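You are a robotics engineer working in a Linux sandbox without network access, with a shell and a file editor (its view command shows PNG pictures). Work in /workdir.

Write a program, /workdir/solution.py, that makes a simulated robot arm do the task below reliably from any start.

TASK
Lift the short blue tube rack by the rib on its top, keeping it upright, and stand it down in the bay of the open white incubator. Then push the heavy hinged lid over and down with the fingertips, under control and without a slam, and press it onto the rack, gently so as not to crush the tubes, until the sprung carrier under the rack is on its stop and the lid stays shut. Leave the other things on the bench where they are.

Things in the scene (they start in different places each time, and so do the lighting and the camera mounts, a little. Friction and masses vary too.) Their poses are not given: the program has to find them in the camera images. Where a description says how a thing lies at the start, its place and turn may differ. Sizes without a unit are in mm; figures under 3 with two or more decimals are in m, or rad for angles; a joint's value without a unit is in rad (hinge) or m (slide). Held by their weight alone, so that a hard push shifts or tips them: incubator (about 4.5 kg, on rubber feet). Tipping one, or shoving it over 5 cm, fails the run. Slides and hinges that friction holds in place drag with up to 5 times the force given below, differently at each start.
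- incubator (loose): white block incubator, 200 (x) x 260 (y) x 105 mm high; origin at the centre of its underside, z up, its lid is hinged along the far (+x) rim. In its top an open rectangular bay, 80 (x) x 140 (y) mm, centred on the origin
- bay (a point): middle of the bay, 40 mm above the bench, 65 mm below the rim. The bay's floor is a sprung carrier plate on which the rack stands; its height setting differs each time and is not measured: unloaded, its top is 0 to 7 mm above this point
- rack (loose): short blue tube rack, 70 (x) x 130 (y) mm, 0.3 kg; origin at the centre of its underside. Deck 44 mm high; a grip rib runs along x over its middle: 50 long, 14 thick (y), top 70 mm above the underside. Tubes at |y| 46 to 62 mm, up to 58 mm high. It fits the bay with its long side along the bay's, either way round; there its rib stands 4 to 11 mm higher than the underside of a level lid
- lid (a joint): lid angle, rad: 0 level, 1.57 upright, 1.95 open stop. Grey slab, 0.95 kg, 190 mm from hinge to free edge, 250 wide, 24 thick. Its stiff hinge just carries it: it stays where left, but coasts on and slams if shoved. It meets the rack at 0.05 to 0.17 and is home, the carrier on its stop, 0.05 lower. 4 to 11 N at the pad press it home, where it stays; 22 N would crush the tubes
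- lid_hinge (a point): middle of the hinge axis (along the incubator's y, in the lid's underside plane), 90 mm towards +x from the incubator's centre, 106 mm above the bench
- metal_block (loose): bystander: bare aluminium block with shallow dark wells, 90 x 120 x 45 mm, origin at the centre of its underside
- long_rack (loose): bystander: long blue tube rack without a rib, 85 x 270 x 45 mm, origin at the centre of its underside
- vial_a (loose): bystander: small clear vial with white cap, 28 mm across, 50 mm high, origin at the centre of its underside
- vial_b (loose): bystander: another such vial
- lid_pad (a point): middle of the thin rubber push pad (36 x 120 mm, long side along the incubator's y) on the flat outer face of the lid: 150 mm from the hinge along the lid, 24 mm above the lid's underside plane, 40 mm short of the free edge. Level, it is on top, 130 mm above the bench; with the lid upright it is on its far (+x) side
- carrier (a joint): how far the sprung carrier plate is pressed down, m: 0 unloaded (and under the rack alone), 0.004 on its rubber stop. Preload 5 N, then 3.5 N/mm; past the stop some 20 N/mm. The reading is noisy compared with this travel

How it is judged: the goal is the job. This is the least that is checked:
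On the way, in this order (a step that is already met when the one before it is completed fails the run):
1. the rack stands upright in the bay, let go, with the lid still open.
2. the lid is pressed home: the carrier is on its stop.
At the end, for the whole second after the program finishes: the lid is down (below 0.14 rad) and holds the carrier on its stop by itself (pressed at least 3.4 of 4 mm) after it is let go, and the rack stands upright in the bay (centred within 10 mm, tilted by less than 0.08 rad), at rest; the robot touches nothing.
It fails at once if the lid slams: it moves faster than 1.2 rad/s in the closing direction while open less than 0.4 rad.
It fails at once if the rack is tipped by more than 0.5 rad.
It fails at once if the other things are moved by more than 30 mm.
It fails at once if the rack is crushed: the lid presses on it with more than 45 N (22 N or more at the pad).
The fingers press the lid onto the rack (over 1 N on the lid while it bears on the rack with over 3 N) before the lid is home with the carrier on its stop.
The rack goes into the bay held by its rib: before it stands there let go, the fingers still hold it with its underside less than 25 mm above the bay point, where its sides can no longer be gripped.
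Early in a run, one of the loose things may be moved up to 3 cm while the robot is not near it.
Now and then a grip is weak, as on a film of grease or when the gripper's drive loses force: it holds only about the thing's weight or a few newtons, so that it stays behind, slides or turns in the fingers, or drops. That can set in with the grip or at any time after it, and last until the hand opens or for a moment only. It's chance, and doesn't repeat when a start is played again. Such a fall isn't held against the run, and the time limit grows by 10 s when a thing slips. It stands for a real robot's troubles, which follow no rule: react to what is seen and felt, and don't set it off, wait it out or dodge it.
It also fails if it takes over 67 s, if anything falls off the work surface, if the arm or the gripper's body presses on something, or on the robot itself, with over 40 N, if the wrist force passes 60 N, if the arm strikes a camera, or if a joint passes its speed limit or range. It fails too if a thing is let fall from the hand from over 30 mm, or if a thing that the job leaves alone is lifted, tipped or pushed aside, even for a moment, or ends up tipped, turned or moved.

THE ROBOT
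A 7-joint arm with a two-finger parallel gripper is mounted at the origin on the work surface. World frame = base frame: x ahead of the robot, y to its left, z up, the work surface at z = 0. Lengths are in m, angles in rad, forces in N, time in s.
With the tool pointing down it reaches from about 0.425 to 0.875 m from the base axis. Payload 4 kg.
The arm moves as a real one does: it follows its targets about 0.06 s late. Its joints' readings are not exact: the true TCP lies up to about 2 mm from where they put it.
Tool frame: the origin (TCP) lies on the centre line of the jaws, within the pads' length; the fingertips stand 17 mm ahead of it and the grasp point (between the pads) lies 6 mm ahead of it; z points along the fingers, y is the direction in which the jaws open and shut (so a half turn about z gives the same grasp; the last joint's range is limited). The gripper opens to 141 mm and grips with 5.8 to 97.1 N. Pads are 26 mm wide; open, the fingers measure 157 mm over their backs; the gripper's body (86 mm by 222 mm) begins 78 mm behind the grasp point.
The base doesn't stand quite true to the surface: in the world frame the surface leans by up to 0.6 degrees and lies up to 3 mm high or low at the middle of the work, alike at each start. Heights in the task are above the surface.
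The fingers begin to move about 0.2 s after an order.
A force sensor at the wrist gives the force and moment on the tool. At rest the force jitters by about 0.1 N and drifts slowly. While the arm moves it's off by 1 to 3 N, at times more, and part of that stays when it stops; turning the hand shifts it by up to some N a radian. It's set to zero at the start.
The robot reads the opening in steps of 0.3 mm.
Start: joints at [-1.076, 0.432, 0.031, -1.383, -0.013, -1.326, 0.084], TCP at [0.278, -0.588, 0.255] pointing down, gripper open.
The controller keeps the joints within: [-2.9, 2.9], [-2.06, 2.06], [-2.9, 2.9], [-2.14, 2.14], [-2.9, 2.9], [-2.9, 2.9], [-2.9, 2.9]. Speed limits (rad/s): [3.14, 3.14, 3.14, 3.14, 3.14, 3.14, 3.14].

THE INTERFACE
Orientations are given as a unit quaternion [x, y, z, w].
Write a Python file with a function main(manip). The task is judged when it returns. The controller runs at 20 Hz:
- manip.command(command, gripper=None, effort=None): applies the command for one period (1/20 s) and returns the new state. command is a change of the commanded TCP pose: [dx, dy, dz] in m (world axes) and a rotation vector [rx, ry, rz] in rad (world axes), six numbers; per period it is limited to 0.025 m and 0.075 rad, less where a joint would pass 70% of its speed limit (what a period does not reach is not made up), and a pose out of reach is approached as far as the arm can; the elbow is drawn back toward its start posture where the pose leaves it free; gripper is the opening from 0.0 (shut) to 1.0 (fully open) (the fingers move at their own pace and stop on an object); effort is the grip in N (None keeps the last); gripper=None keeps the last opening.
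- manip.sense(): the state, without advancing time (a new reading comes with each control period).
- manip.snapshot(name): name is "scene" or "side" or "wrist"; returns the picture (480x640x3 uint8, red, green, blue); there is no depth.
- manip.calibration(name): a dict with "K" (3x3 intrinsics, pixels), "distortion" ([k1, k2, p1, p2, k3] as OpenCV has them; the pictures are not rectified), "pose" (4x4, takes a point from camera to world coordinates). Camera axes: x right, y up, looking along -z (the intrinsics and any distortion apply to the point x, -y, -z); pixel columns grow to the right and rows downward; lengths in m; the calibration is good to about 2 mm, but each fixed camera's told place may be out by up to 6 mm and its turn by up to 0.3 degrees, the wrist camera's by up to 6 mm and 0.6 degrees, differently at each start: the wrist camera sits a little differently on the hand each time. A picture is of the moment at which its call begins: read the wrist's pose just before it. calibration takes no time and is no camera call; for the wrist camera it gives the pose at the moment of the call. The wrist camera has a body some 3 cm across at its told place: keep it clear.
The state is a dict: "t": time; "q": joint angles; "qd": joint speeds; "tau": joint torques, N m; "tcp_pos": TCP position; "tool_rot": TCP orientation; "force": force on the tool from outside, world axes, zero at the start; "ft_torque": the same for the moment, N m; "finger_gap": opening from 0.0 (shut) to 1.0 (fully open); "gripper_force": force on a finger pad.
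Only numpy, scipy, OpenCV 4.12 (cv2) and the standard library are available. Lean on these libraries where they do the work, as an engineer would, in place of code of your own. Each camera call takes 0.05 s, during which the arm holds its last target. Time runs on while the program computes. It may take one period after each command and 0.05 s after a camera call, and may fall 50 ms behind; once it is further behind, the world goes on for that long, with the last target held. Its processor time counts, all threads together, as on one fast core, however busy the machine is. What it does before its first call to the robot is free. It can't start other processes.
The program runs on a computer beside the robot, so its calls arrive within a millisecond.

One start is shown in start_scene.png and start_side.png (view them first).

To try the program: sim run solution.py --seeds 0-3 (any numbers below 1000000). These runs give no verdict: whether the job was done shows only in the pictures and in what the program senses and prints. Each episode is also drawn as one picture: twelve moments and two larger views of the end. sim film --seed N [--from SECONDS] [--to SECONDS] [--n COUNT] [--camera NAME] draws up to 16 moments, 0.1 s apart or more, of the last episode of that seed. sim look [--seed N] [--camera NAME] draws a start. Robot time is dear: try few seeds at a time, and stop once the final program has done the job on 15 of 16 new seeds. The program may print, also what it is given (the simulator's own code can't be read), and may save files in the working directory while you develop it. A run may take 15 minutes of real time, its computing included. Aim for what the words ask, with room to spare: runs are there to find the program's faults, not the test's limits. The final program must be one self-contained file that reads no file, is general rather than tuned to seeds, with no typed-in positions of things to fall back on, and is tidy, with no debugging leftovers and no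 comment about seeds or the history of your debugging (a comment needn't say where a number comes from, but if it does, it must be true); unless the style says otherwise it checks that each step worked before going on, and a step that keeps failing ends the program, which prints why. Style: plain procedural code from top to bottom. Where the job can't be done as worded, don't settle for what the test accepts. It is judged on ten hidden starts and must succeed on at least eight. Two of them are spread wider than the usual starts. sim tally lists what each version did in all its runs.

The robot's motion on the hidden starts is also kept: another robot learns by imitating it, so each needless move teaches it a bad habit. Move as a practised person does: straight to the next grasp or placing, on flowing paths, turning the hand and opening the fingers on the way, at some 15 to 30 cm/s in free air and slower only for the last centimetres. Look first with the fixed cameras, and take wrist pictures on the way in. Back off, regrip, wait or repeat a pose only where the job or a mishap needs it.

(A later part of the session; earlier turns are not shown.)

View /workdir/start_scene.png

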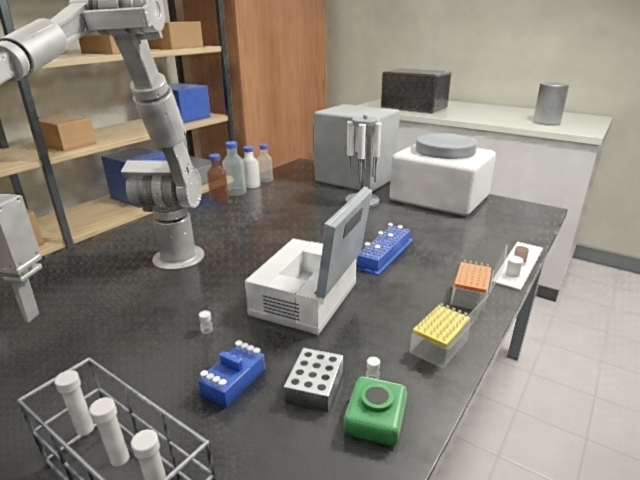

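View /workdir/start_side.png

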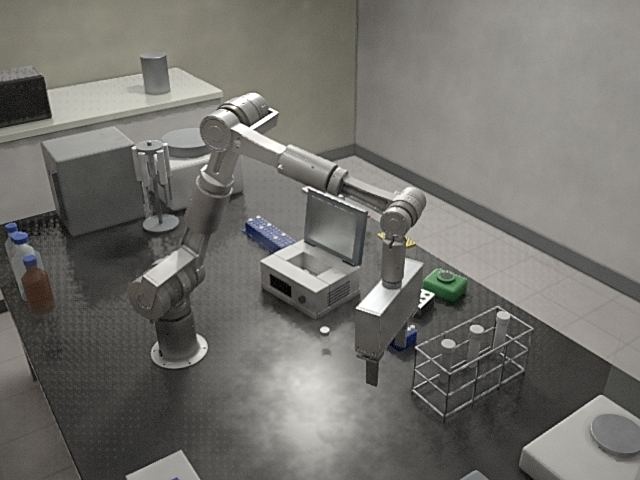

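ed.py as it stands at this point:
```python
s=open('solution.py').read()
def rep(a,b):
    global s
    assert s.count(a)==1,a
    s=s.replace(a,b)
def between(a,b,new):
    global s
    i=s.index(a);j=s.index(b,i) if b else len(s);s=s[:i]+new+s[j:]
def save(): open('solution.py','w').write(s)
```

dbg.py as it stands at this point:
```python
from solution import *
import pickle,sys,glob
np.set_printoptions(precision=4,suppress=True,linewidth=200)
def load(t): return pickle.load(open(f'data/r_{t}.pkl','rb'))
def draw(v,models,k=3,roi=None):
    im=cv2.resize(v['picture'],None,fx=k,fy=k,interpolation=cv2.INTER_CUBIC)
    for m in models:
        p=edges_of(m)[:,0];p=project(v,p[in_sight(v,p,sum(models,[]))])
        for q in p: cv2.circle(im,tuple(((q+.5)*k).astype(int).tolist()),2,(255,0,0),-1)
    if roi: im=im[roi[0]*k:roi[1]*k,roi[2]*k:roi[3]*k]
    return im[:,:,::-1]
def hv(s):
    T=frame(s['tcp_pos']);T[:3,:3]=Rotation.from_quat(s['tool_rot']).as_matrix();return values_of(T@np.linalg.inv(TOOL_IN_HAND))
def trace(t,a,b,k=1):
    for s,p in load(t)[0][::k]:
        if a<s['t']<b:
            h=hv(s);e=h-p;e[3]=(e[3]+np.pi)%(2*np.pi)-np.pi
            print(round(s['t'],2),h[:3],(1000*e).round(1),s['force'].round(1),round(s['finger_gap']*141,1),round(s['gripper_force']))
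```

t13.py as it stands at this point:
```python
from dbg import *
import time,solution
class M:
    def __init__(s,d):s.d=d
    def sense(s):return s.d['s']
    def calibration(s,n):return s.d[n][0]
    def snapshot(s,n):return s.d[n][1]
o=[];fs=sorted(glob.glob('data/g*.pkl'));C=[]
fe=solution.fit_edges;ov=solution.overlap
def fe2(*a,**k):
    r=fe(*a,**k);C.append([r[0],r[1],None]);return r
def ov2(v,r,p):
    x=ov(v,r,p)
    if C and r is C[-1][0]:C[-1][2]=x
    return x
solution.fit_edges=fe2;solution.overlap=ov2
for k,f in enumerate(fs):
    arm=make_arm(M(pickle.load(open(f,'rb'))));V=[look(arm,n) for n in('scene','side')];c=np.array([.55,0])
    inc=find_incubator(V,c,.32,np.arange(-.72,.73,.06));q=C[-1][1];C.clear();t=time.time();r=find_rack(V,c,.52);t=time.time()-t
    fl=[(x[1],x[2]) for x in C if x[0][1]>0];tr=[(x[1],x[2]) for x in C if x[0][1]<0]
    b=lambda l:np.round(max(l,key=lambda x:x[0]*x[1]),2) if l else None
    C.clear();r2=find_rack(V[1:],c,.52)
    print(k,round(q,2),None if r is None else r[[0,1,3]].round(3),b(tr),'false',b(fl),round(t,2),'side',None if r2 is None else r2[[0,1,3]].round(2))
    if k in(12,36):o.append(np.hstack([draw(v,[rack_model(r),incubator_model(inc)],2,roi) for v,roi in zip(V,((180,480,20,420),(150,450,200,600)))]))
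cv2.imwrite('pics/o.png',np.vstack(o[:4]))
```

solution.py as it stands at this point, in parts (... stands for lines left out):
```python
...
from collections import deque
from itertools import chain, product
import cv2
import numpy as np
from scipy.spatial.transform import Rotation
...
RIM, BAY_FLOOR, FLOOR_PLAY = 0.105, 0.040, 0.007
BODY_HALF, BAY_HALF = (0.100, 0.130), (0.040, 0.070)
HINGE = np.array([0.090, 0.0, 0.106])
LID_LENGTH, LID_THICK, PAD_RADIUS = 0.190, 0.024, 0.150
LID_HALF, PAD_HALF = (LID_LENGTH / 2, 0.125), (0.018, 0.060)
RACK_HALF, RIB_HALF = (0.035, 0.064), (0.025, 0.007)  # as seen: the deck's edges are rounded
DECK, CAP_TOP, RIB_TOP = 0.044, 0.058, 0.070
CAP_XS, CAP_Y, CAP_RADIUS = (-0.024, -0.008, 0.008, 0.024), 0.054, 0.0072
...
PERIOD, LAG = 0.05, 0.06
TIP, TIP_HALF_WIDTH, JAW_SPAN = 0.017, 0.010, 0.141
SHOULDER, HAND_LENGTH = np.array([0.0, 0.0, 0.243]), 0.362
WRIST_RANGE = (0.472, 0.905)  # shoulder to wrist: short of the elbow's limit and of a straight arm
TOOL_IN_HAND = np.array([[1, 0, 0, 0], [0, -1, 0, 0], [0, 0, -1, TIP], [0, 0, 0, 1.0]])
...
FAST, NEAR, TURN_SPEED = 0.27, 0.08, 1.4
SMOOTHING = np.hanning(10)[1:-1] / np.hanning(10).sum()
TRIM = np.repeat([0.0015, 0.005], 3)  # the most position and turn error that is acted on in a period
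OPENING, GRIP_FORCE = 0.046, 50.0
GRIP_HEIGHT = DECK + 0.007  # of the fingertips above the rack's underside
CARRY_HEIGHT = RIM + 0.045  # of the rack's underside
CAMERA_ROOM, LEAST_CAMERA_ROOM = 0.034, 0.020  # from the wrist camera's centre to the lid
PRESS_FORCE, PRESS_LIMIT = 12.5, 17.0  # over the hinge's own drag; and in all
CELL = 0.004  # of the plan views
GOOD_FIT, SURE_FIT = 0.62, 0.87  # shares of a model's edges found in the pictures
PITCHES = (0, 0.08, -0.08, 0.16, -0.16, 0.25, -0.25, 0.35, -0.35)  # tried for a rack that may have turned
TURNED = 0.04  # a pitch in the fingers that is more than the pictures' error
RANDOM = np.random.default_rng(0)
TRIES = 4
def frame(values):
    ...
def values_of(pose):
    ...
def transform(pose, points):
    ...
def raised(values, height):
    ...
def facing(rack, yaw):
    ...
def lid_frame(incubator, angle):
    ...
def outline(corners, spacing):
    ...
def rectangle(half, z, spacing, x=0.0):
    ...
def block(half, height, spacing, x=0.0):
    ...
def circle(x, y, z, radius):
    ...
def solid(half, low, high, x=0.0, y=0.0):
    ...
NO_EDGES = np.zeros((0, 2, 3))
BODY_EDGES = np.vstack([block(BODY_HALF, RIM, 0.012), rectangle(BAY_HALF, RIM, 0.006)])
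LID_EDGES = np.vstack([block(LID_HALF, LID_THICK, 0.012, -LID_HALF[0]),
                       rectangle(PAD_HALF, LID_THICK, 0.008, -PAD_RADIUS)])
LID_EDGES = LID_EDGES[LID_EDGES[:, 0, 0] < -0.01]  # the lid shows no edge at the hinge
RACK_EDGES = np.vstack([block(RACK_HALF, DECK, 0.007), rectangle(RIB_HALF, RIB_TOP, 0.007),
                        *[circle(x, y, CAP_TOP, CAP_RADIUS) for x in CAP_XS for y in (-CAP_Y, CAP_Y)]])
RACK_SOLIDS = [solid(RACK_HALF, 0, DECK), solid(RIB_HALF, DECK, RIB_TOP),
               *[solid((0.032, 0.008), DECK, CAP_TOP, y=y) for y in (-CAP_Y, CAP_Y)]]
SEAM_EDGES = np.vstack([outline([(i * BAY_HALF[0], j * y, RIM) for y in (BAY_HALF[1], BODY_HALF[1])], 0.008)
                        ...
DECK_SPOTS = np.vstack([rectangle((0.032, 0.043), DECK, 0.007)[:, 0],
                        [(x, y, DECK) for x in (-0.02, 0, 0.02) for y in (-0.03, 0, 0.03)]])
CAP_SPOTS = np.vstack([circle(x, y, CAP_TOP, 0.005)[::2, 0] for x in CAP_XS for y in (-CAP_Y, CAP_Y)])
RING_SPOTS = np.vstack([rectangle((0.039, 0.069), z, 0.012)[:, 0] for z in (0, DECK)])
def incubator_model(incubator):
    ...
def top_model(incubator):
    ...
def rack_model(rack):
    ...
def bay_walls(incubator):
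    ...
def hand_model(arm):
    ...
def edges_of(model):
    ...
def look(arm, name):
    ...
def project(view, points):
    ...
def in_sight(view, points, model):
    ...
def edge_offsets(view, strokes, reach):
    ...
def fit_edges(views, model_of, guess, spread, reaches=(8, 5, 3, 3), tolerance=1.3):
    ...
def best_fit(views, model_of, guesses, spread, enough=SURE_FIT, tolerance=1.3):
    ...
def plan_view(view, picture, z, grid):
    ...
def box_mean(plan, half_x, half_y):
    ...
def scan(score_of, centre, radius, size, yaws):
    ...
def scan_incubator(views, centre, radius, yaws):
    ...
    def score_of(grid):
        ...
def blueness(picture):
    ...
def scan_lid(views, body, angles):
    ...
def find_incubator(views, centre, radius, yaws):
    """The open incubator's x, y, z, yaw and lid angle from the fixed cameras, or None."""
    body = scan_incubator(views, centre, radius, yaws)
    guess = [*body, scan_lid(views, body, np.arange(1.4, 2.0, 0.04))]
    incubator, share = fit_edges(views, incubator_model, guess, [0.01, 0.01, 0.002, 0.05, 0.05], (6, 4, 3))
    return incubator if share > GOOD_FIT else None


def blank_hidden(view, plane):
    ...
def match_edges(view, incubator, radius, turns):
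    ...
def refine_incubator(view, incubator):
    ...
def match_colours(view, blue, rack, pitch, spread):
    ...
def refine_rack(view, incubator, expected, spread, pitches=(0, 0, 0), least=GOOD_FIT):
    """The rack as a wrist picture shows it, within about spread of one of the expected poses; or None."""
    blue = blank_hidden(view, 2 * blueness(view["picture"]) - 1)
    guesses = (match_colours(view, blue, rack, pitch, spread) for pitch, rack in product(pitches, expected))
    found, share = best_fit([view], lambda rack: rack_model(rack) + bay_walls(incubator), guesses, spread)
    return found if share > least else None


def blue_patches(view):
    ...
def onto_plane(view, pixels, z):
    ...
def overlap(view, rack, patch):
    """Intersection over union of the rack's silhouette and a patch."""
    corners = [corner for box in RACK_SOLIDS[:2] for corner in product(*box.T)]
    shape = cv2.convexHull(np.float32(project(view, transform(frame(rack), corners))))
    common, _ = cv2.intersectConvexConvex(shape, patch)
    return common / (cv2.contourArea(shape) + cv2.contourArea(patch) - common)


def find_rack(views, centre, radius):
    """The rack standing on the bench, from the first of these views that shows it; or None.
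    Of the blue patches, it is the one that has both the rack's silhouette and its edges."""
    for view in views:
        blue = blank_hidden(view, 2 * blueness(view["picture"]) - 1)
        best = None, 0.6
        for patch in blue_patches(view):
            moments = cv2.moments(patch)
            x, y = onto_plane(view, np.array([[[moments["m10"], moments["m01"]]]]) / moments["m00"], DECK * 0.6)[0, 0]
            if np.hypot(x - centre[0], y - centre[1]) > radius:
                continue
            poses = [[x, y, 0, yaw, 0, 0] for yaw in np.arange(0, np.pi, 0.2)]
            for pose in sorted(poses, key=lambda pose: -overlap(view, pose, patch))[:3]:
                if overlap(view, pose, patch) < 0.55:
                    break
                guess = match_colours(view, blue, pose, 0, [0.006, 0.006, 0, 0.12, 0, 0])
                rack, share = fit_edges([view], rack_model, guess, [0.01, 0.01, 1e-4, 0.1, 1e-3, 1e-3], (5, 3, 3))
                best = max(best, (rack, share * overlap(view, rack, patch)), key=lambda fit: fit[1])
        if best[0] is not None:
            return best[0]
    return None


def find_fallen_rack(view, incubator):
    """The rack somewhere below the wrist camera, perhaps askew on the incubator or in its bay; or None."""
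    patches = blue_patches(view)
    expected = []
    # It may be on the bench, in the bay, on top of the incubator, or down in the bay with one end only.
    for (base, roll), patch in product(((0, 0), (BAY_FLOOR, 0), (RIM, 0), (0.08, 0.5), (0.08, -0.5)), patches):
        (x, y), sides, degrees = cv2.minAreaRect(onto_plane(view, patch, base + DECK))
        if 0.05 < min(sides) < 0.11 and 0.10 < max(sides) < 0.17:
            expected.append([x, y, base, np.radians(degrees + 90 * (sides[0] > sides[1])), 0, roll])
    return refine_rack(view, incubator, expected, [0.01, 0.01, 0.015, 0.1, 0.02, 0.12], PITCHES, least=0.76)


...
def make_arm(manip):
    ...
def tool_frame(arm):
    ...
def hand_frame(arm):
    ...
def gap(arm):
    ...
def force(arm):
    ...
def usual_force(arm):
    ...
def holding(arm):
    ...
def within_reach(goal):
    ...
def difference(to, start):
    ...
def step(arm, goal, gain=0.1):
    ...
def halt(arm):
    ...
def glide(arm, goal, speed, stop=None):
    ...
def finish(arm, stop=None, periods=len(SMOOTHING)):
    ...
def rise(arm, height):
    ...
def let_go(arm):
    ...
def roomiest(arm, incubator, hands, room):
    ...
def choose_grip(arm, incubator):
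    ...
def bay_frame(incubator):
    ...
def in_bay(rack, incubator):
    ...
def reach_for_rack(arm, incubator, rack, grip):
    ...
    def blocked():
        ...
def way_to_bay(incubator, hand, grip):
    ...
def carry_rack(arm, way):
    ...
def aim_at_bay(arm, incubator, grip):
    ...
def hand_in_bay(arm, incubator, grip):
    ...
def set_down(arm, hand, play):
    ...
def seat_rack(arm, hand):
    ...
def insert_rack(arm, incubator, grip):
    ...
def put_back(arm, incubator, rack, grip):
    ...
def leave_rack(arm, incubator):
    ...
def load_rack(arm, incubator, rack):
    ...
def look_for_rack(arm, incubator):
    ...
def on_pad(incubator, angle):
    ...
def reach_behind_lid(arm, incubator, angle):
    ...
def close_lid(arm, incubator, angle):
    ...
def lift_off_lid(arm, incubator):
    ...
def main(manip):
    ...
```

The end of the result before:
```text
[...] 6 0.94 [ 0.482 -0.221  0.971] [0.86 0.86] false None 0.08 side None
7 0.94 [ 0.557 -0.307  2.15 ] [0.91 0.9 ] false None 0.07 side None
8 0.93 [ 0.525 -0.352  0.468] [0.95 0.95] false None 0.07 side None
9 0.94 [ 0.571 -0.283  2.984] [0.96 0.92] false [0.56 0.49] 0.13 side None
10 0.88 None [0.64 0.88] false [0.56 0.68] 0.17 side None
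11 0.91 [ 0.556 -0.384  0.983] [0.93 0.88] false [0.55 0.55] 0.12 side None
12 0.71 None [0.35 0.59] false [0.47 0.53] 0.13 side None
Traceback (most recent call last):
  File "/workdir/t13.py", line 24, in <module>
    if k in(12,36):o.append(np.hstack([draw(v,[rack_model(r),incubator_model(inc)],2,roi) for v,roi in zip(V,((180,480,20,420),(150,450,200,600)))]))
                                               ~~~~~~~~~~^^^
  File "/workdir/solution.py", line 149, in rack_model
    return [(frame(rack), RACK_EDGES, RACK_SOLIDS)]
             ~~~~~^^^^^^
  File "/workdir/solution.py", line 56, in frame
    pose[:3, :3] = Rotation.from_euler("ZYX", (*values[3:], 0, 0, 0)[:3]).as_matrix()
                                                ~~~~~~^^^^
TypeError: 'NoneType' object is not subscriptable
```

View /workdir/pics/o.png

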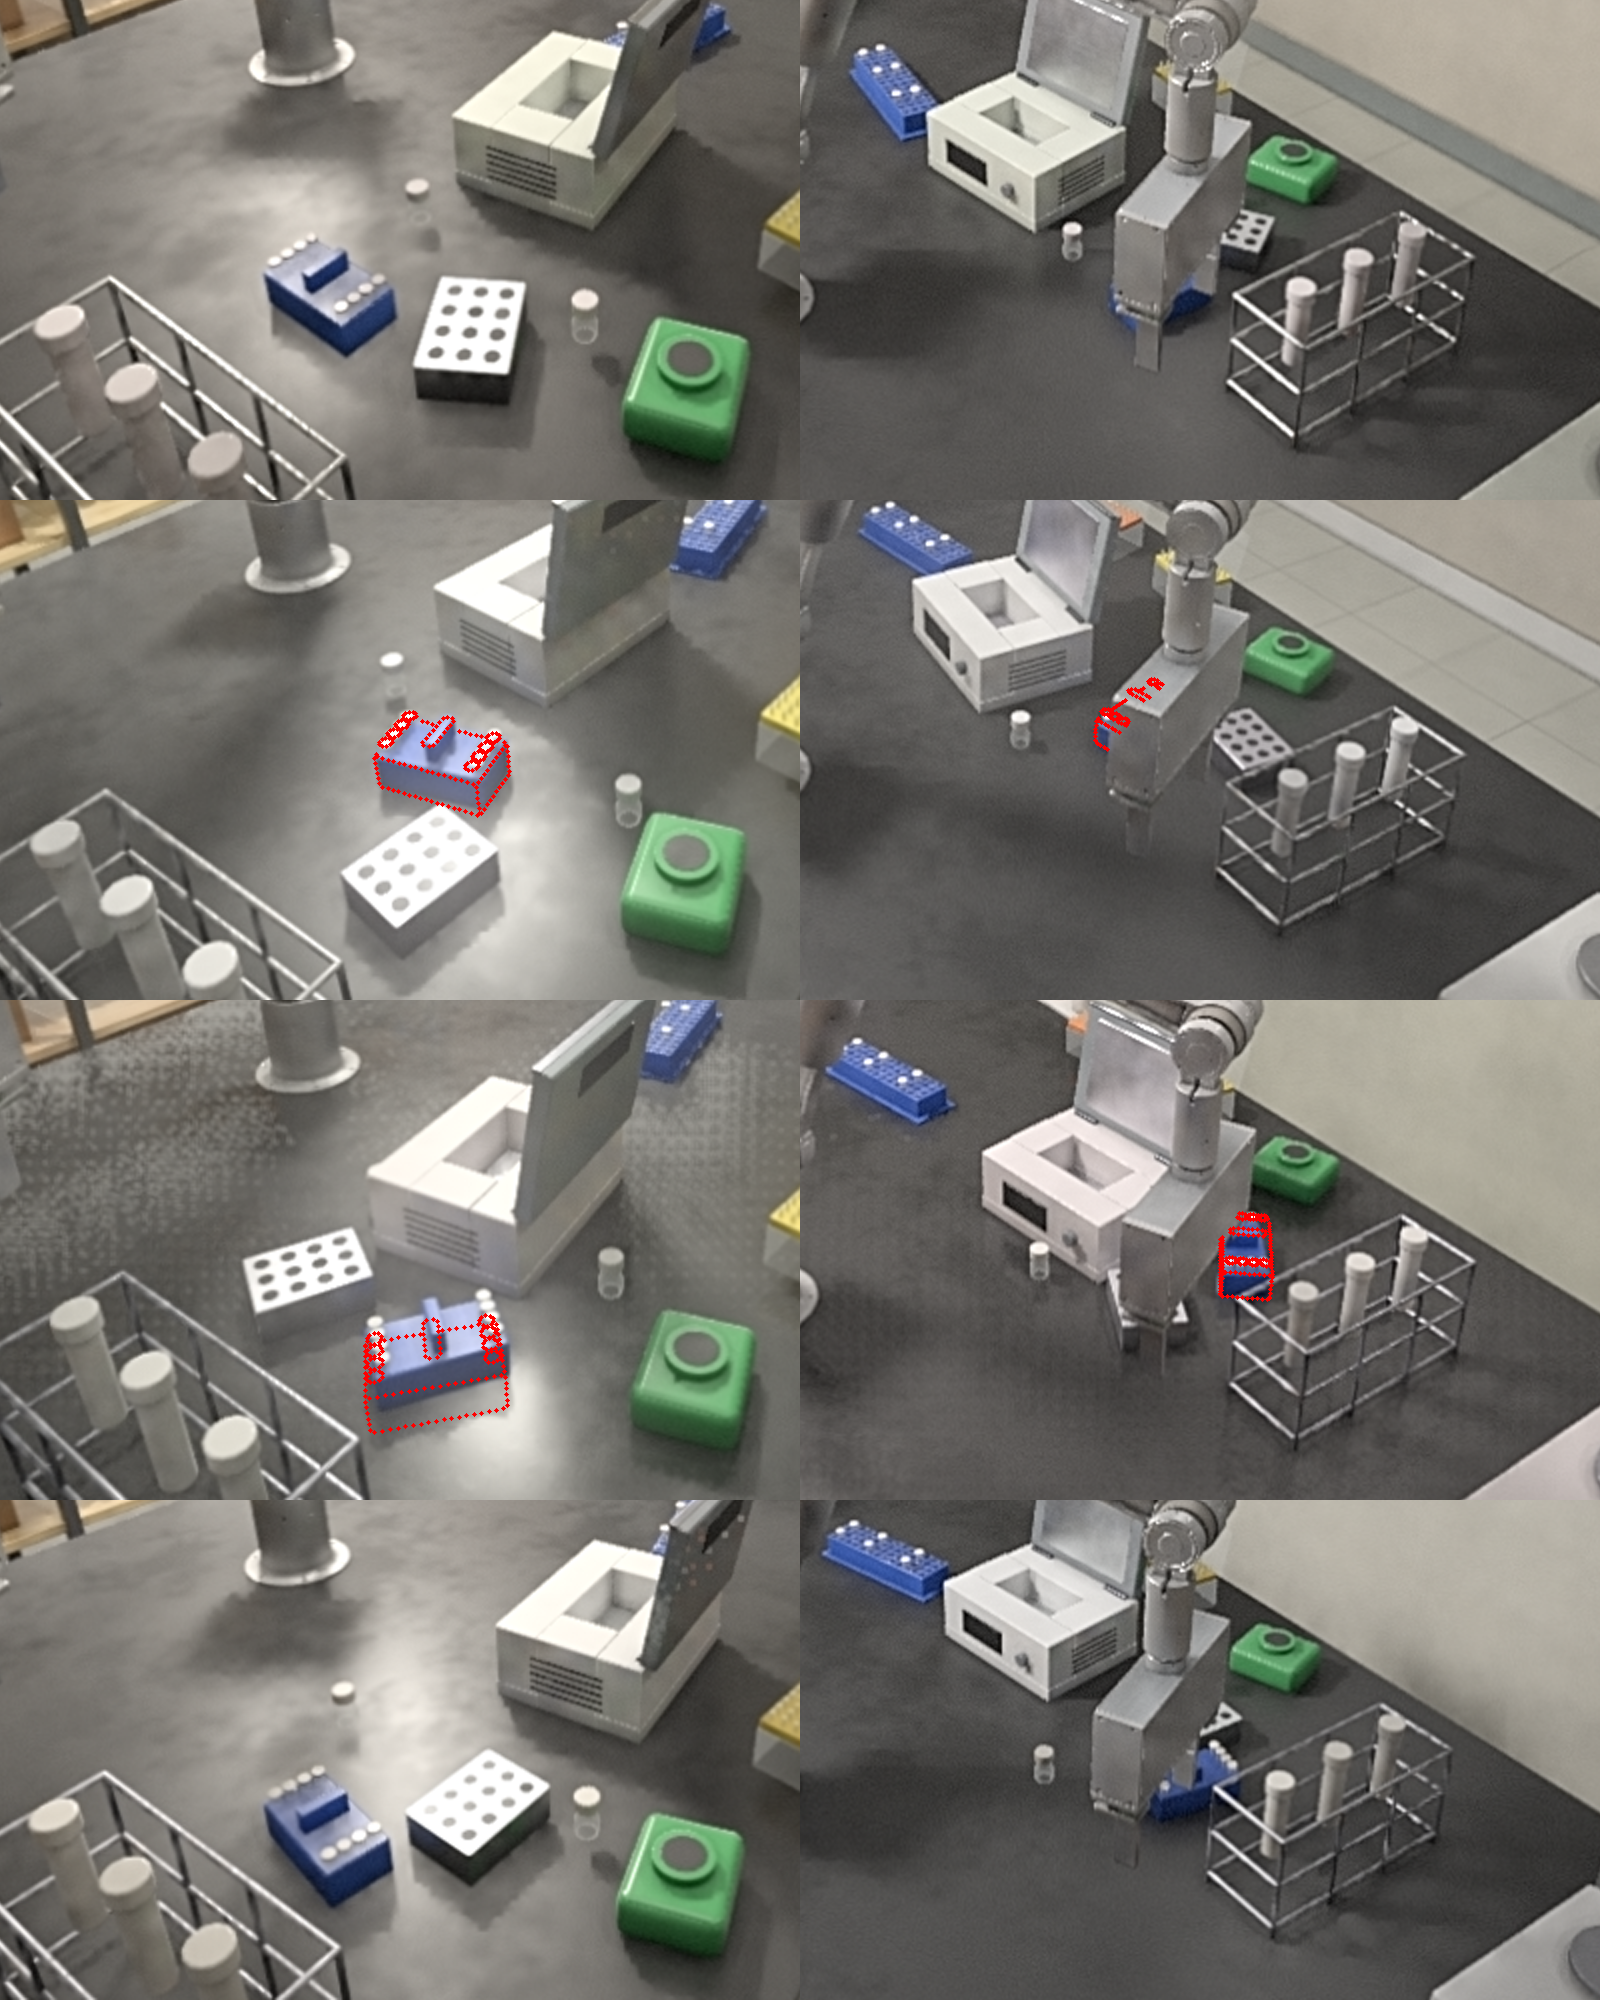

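```bash
cd /workdir; python3 - <<'E'
from ed import *
between("            poses = [[x, y, 0, yaw, 0, 0]","        if best[0] is not None",'''            poses = [[x, y, 0, yaw, 0, 0] for yaw in np.arange(0, np.pi, 0.1)]
            for pose in sorted(poses, key=lambda pose: -overlap(view, pose, patch))[:8]:
                if overlap(view, pose, patch) < 0.55:
                    break
                rack, share = fit_edges([view], rack_model, pose, [0.01, 0.01, 1e-4, 0.1, 1e-3, 1e-3], (6, 4, 3, 3))
                best = max(best, (rack, share * overlap(view, rack, patch)), key=lambda fit: fit[1])
''')
rep('''        blue = blank_hidden(view, 2 * blueness(view["picture"]) - 1)
        best = None, 0.6''','''        best = None, 0.55''')
save()
E
sed -i 's/draw(v,\[rack_model(r),incubator_model(inc)\]/draw(v,([] if r is None else [rack_model(r)])+[incubator_model(inc)]/' t13.py; OMP_NUM_THREADS=1 python3 t13.py
```

View /workdir/pics/o.png

```text
0 0.86 [ 0.411 -0.375  1.488] [0.85 0.93] false None 0.05 side None
1 0.96 None [0.59 0.84] false [0.73 0.75] 0.19 side None
2 0.96 [ 0.559 -0.242  1.217] [0.92 0.93] false [0.72 0.54] 0.09 side None
3 0.88 [ 0.531 -0.266  2.438] [0.93 0.87] false None 0.05 side None
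4 0.92 [ 0.478 -0.2    0.768] [0.89 0.84] false [0.58 0.7 ] 0.09 side None
5 0.92 [ 0.428 -0.385  2.223] [0.91 0.92] false None 0.05 side None
6 0.94 [ 0.482 -0.221  0.966] [0.88 0.86] false None 0.05 side None
7 0.94 [ 0.557 -0.307  2.149] [0.91 0.9 ] false None 0.06 side None
8 0.93 [ 0.525 -0.352  0.472] [0.94 0.95] false None 0.06 side None
9 0.94 [ 0.571 -0.283  2.984] [0.96 0.92] false [0.65 0.59] 0.09 side [0.51 0.51 0.08]
10 0.88 [ 0.423 -0.368  0.514] [0.95 0.92] false [0.63 0.79] 0.09 side None
11 0.91 [ 0.556 -0.384  0.982] [0.93 0.88] false [0.68 0.6 ] 0.1 side None
12 0.71 [ 0.471 -0.342  1.549] [0.84 0.8 ] false None 0.05 side None
13 0.87 [ 0.571 -0.363  1.057] [0.91 0.91] false None 0.04 side None
14 0.95 [ 0.354 -0.316  1.443] [0.93 0.91] false [0.56 0.73] 0.09 side None
15 0.88 [ 0.431 -0.379  1.151] [0.9  0.87] false [0.55 0.68] 0.09 side None
16 0.93 None [0.64 0.8 ] false [0.72 0.54] 0.14 side None
17 0.9 [ 0.666 -0.251  1.585] [0.88 0.93] false [0.56 0.7 ] 0.09 side None
18 0.95 [ 0.425 -0.41   0.434] [0.89 0.91] false [0.65 0.74] 0.09 side None
19 0.94 [ 0.404 -0.212  0.66 ] [0.89 0.83] false [0.65 0.56] 0.07 side [ 0.4  -0.22  0.65]
20 0.91 [ 0.57  -0.249  1.431] [0.9  0.93] false [0.7  0.55] 0.1 side None
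21 0.91 [ 0.357 -0.319  0.905] [0.89 0.87] false None 0.05 side [ 0.36 -0.33  0.87]
22 0.94 [ 0.582 -0.301  1.88 ] [0.84 0.93] false [0.78 0.54] 0.07 side None
23 0.94 [ 0.591 -0.283  1.304] [0.95 0.92] false [0.68 0.58] 0.09 side None
24 0.9 [ 0.59  -0.253  1.387] [0.96 0.93] false [0.74 0.55] 0.08 side None
25 0.92 [ 0.566 -0.275  0.278] [0.96 0.93] false [0.68 0.73] 0.09 side [0.55 0.46 2.75]
26 0.95 [ 0.491 -0.312  0.891] [0.93 0.83] false [0.58 0.59] 0.08 side None
27 0.95 [ 0.532 -0.222  1.863] [0.93 0.82] false [0.7  0.61] 0.08 side None
28 0.87 [ 0.494 -0.377  1.751] [0.96 0.93] false [0.61 0.63] 0.09 side None
29 0.93 [ 0.601 -0.229  1.654] [0.97 0.94] false [0.62 0.64] 0.09 side None
30 0.89 [ 0.397 -0.394  1.661] [0.95 0.89] false [0.6  0.73] 0.09 side None
31 0.91 [ 0.538 -0.339  3.099] [0.87 0.93] false [0.58 0.79] 0.09 side None
32 0.95 [ 0.644 -0.326  1.574] [0.85 0.92] false [0.63 0.61] 0.07 side [ 0.63 -0.34  1.69]
33 0.88 [ 0.604 -0.351  2.181] [0.95 0.93] false [0.62 0.66] 0.09 side [ 0.62 -0.35  2.21]
34 0.94 [ 0.535 -0.377  1.857] [0.96 0.92] false [0.58 0.56] 0.09 side [ 0.54 -0.38  1.87]
35 0.93 [ 0.569 -0.332  2.342] [0.91 0.81] false [0.53 0.58] 0.07 side None
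36 0.84 [ 0.611 -0.327  2.534] [0.91 0.81] false [0.68 0.61] 0.09 side None
37 0.92 [ 0.358 -0.239 -0.204] [0.89 0.91] false [0.54 0.7 ] 0.09 side [ 0.36 -0.24  2.93]
38 0.92 [ 0.513 -0.371  1.346] [0.65 0.89] false None 0.05 side None
39 0.97 [ 0.653 -0.203  1.059] [0.98 0.96] false [0.63 0.56] 0.07 side None
40 0.97 [ 0.622 -0.343  2.423] [0.95 0.91] false [0.65 0.57] 0.08 side [ 0.62 -0.34  2.4 ]
41 0.91 [ 0.5   -0.324  1.52 ] [0.95 0.89] false [0.59 0.56] 0.08 side None
42 0.97 [ 0.502 -0.385  0.294] [0.94 0.88] false None 0.05 side None
43 0.95 [ 0.503 -0.276  3.242] [0.98 0.92] false [0.42 0.56] 0.05 side None
44 0.87 [ 0.408 -0.281  0.873] [0.96 0.93] false [0.78 0.59] 0.1 side None
45 0.94 [ 0.401 -0.317  2.558] [0.99 0.88] false None 0.05 side None
46 0.9 [ 0.554 -0.29   0.141] [0.98 0.93] false [0.7  0.75] 0.1 side None
47 0.93 [ 0.497 -0.306  0.962] [0.94 0.93] false [0.63 0.55] 0.09 side None
48 0.91 [ 0.594 -0.34   2.077] [0.9  0.78] false [0.67 0.6 ] 0.09 side None
```

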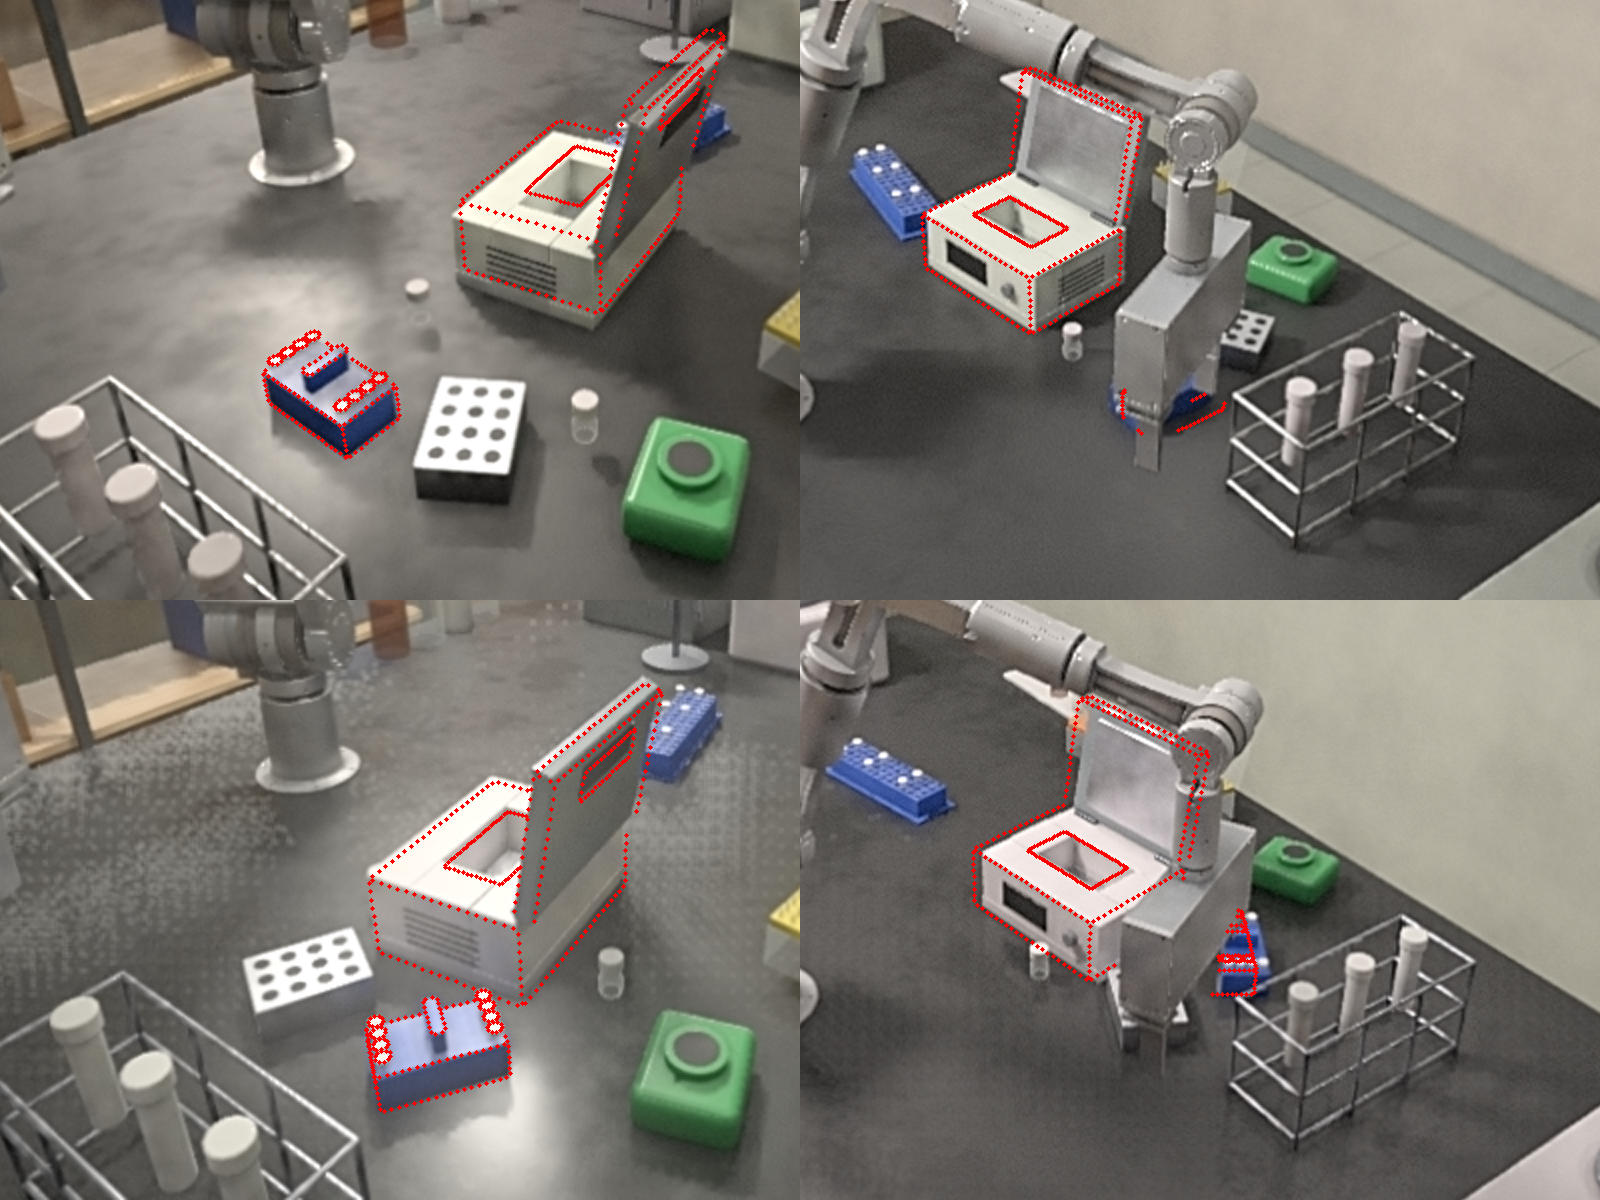

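```bash
cd /workdir; python3 - <<'E'
from ed import *
between("def find_rack","def find_fallen_rack",'''def fit_patch(view, patch, centre, radius):
    """The rack on the bench near centre that best explains this blue patch, and how well it does:
    by its silhouette, its edges, and its caps not being blue."""
    moments = cv2.moments(patch)
    x, y = onto_plane(view, np.array([[[moments["m10"], moments["m01"]]]]) / moments["m00"], DECK * 0.6)[0, 0]
    poses = [np.array([x, y, 0, yaw, 0, 0]) for yaw in np.arange(0, np.pi, 0.12)]
    poses.sort(key=lambda pose: -overlap(view, pose, patch))
    best = None, 0.0
    if np.hypot(x - centre[0], y - centre[1]) > radius or overlap(view, poses[0], patch) < 0.55:
        return best
    for shift, pose in product(((0, 0), (-0.008, 0), (0.008, 0), (0, -0.008), (0, 0.008)), poses[:6]):
        rack, share = fit_edges([view], rack_model, pose + [*shift, 0, 0, 0, 0],
                                [0.01, 0.01, 1e-4, 0.1, 1e-3, 1e-3], (6, 4, 3, 3))
        caps = np.float32(project(view, transform(frame(rack), list(product(CAP_XS, (-CAP_Y, CAP_Y), [CAP_TOP])))))
        white = 1 - blueness(cv2.remap(view["picture"], caps[None], None, cv2.INTER_LINEAR)).mean()
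        best = max(best, (rack, share * overlap(view, rack, patch) * white), key=lambda fit: fit[1])
        if best[1] > 0.68:
            break
    return best


def find_rack(views, centre, radius):
    """The rack standing on the bench, from the first of these views that shows it; or None."""
    for view in views:
        fits = [(None, 0.5)]
        for patch in sorted(blue_patches(view), key=lambda patch: -patch[:, 0, 1].max()):  # nearest first
            fits.append(fit_patch(view, patch, centre, radius))
            if fits[-1][1] > 0.68:
                break
        rack, _ = max(fits, key=lambda fit: fit[1])
        if rack is not None:
            return rack
    return None


''')
rep("0.05, 0.05], (6, 4, 3))\n    return incubator if share > GOOD_FIT else None","0.05, 0.05], (12, 8, 5, 3))\n    return incubator if share > GOOD_FIT else None")
save()
E
cat > t13.py <<'E'
from dbg import *
import time,solution
class M:
    def __init__(s,d):s.d=d
    def sense(s):return s.d['s']
    def calibration(s,n):return s.d[n][0]
    def snapshot(s,n):return s.d[n][1]
fs=sorted(glob.glob('data/g*.pkl'));C=[]
fe=solution.fit_edges
def fe2(*a,**k):
    r=fe(*a,**k);C.append(r);return r
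solution.fit_edges=fe2
for k,f in enumerate(fs):
    arm=make_arm(M(pickle.load(open(f,'rb'))));V=[look(arm,n) for n in('scene','side')];c=np.array([.55,0])
    inc=find_incubator(V,c,.32,np.arange(-.72,.73,.06));q=C[-1][1];t=time.time();r=find_rack(V,c,.52);t=time.time()-t
    F=[[fit_patch(v,p,c,.52) for p in blue_patches(v)] for v in V]
    m=lambda F,s:round(float(max([x[1] for x in F if x[0] is not None and x[0][1]*s>0]+[0])),2)
    print(k,inc.round(3),round(q,2),None if r is None else r[[0,1,3]].round(3),round(t,2),'true',m(F[0],-1),m(F[1],-1),'false',m(F[0],1),m(F[1],1))
E
OMP_NUM_THREADS=1 python3 t13.py
```

```text
0 [ 0.534 -0.012 -0.    -0.197  1.802] 0.86 [ 0.411 -0.375  1.491] 0.01 true 0.79 0.0 false 0.0 0.13
1 [ 0.413  0.127 -0.001  0.18   1.68 ] 0.96 [ 0.462 -0.395  0.379] 0.06 true 0.89 0.17 false 0.1 0.19
2 [ 0.442  0.112 -0.002  0.03   1.626] 0.96 [ 0.559 -0.242  1.215] 0.02 true 0.85 0.0 false 0.13 0.16
3 [ 0.544  0.018 -0.001 -0.16   1.756] 0.88 [ 0.531 -0.266  2.439] 0.01 true 0.8 0.0 false 0.0 0.23
4 [ 0.48   0.165 -0.001 -0.171  1.757] 0.92 [ 0.478 -0.2    0.767] 0.01 true 0.75 0.16 false 0.16 0.21
5 [ 0.578  0.089 -0.001 -0.084  1.624] 0.93 [ 0.428 -0.385  2.223] 0.02 true 0.84 0.0 false 0.0 0.16
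6 [ 0.468  0.205 -0.001 -0.112  1.686] 0.94 [ 0.482 -0.221  0.97 ] 0.02 true 0.75 0.0 false 0.0 0.0
7 [ 0.512  0.048 -0.    -0.049  1.846] 0.92 [ 0.557 -0.307  2.149] 0.02 true 0.81 0.0 false 0.0 0.0
8 [ 0.485  0.111 -0.002  0.111  1.823] 0.93 [ 0.525 -0.352  0.468] 0.02 true 0.87 0.13 false 0.0 0.19
9 [ 0.445  0.15  -0.001  0.106  1.773] 0.94 [ 0.571 -0.283  2.984] 0.01 true 0.88 0.0 false 0.21 0.37
10 [ 0.544 -0.015 -0.001 -0.189  1.646] 0.88 [ 0.423 -0.368  0.514] 0.01 true 0.88 0.0 false 0.2 0.17
11 [ 0.476 -0.002  0.001 -0.143  1.733] 0.91 [ 0.556 -0.384  0.983] 0.01 true 0.82 0.63 false 0.1 0.16
12 [ 0.506  0.057 -0.001  0.14   1.814] 0.95 [ 0.471 -0.342  1.539] 0.02 true 0.75 0.0 false 0.0 0.16
13 [ 0.567  0.018 -0.    -0.163  1.757] 0.87 [ 0.571 -0.363  1.057] 0.01 true 0.83 0.54 false 0.0 0.0
14 [ 0.538  0.095 -0.001  0.006  1.705] 0.95 [ 0.354 -0.316  1.443] 0.01 true 0.83 0.7 false 0.28 0.11
15 [ 0.551 -0.089 -0.001  0.06   1.725] 0.88 [ 0.431 -0.379  1.153] 0.02 true 0.78 0.0 false 0.17 0.21
16 [ 0.518  0.135 -0.001 -0.155  1.776] 0.93 [ 0.604 -0.366  0.904] 0.05 true 0.8 0.24 false 0.0 0.2
17 [ 0.526 -0.035 -0.002 -0.061  1.612] 0.91 [ 0.666 -0.251  1.585] 0.01 true 0.81 0.0 false 0.19 0.14
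18 [ 0.446  0.057 -0.001  0.087  1.809] 0.95 [ 0.425 -0.41   0.436] 0.01 true 0.79 0.18 false 0.21 0.12
19 [ 0.411  0.155 -0.002 -0.074  1.838] 0.94 [ 0.404 -0.212  0.661] 0.02 true 0.73 0.78 false 0.14 0.22
20 [ 0.445 -0.031 -0.003  0.004  1.75 ] 0.91 [ 0.57  -0.249  1.432] 0.01 true 0.83 0.0 false 0.15 0.22
21 [ 0.525  0.217 -0.002 -0.19   1.628] 0.92 [ 0.357 -0.319  0.905] 0.01 true 0.77 0.72 false 0.0 0.21
22 [ 0.469 -0.005 -0.001  0.038  1.807] 0.94 [ 0.582 -0.3    1.878] 0.01 true 0.78 0.0 false 0.08 0.0
23 [ 0.444  0.044 -0.002 -0.098  1.638] 0.95 [ 0.591 -0.283  1.305] 0.01 true 0.87 0.0 false 0.14 0.27
24 [ 0.463 -0.031  0.001 -0.009  1.778] 0.89 [ 0.59  -0.253  1.385] 0.01 true 0.88 0.0 false 0.13 0.0
25 [ 0.451  0.102  0.    -0.071  1.778] 0.92 [ 0.566 -0.275  0.279] 0.01 true 0.89 0.0 false 0.2 0.31
26 [0.495 0.055 0.    0.064 1.728] 0.95 [ 0.491 -0.312  0.891] 0.01 true 0.75 0.0 false 0.09 0.16
27 [ 0.474  0.081 -0.002 -0.102  1.747] 0.95 [ 0.532 -0.222  1.863] 0.02 true 0.77 0.0 false 0.19 0.17
28 [ 0.474 -0.048  0.     0.181  1.639] 0.87 [ 0.494 -0.377  1.751] 0.01 true 0.89 0.39 false 0.09 0.0
29 [ 0.482 -0.026 -0.001 -0.043  1.781] 0.93 [ 0.601 -0.229  1.653] 0.01 true 0.91 0.0 false 0.06 0.13
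30 [ 0.534 -0.008 -0.001  0.051  1.835] 0.89 [ 0.397 -0.394  1.666] 0.02 true 0.84 0.0 false 0.12 0.0
31 [ 0.475  0.047 -0.002  0.082  1.686] 0.91 [ 0.538 -0.339  3.101] 0.01 true 0.81 0.0 false 0.3 0.13
32 [ 0.463  0.164 -0.001 -0.075  1.753] 0.95 [ 0.644 -0.326  1.574] 0.02 true 0.78 0.61 false 0.06 0.37
33 [ 0.473  0.034  0.    -0.175  1.767] 0.95 [ 0.604 -0.351  2.181] 0.02 true 0.87 0.73 false 0.1 0.2
34 [ 0.503  0.143 -0.001  0.13   1.815] 0.94 [ 0.535 -0.377  1.857] 0.02 true 0.89 0.68 false 0.11 0.1
35 [ 0.527 -0.025 -0.001  0.074  1.637] 0.93 [ 0.569 -0.333  2.342] 0.03 true 0.74 0.0 false 0.06 0.0
36 [ 0.507 -0.098  0.     0.132  1.744] 0.85 [ 0.611 -0.327  2.535] 0.02 true 0.74 0.67 false 0.14 0.0
37 [ 0.549  0.035 -0.001  0.186  1.635] 0.92 [ 0.358 -0.239  2.934] 0.01 true 0.8 0.72 false 0.22 0.28
38 [ 0.57   0.071 -0.     0.126  1.727] 0.92 [ 0.512 -0.371  1.372] 0.05 true 0.81 0.3 false 0.0 0.0
39 [ 0.457  0.051 -0.002  0.045  1.837] 0.97 [ 0.653 -0.203  1.059] 0.01 true 0.95 0.0 false 0.13 0.13
40 [ 0.416  0.127 -0.001 -0.159  1.842] 0.97 [ 0.622 -0.343  2.422] 0.01 true 0.86 0.83 false 0.11 0.35
41 [ 0.507 -0.022 -0.001  0.072  1.769] 0.91 [ 0.5   -0.324  1.519] 0.01 true 0.84 0.0 false 0.07 0.22
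42 [ 0.451  0.13  -0.001  0.187  1.667] 0.97 [ 0.502 -0.385  0.294] 0.01 true 0.83 0.31 false 0.0 0.09
43 [ 0.441  0.14  -0.001  0.046  1.77 ] 0.95 [ 0.503 -0.276  0.103] 0.02 true 0.89 0.0 false 0.11 0.35
44 [ 0.508 -0.021 -0.001 -0.112  1.796] 0.86 [ 0.408 -0.281  0.873] 0.01 true 0.89 0.26 false 0.26 0.0
45 [ 0.57   0.092 -0.002 -0.199  1.739] 0.93 [ 0.401 -0.317  2.558] 0.01 true 0.87 0.5 false 0.0 0.17
46 [ 0.562 -0.018 -0.001  0.176  1.628] 0.91 [ 0.554 -0.29   0.141] 0.01 true 0.92 0.0 false 0.19 0.0
47 [ 0.432 -0.045 -0.001  0.028  1.631] 0.93 [ 0.497 -0.306  0.958] 0.01 true 0.85 0.0 false 0.1 0.0
48 [ 0.488  0.135 -0.    -0.104  1.728] 0.91 [ 0.594 -0.34   2.077] 0.04 true 0.71 0.0 false 0.14 0.09
```

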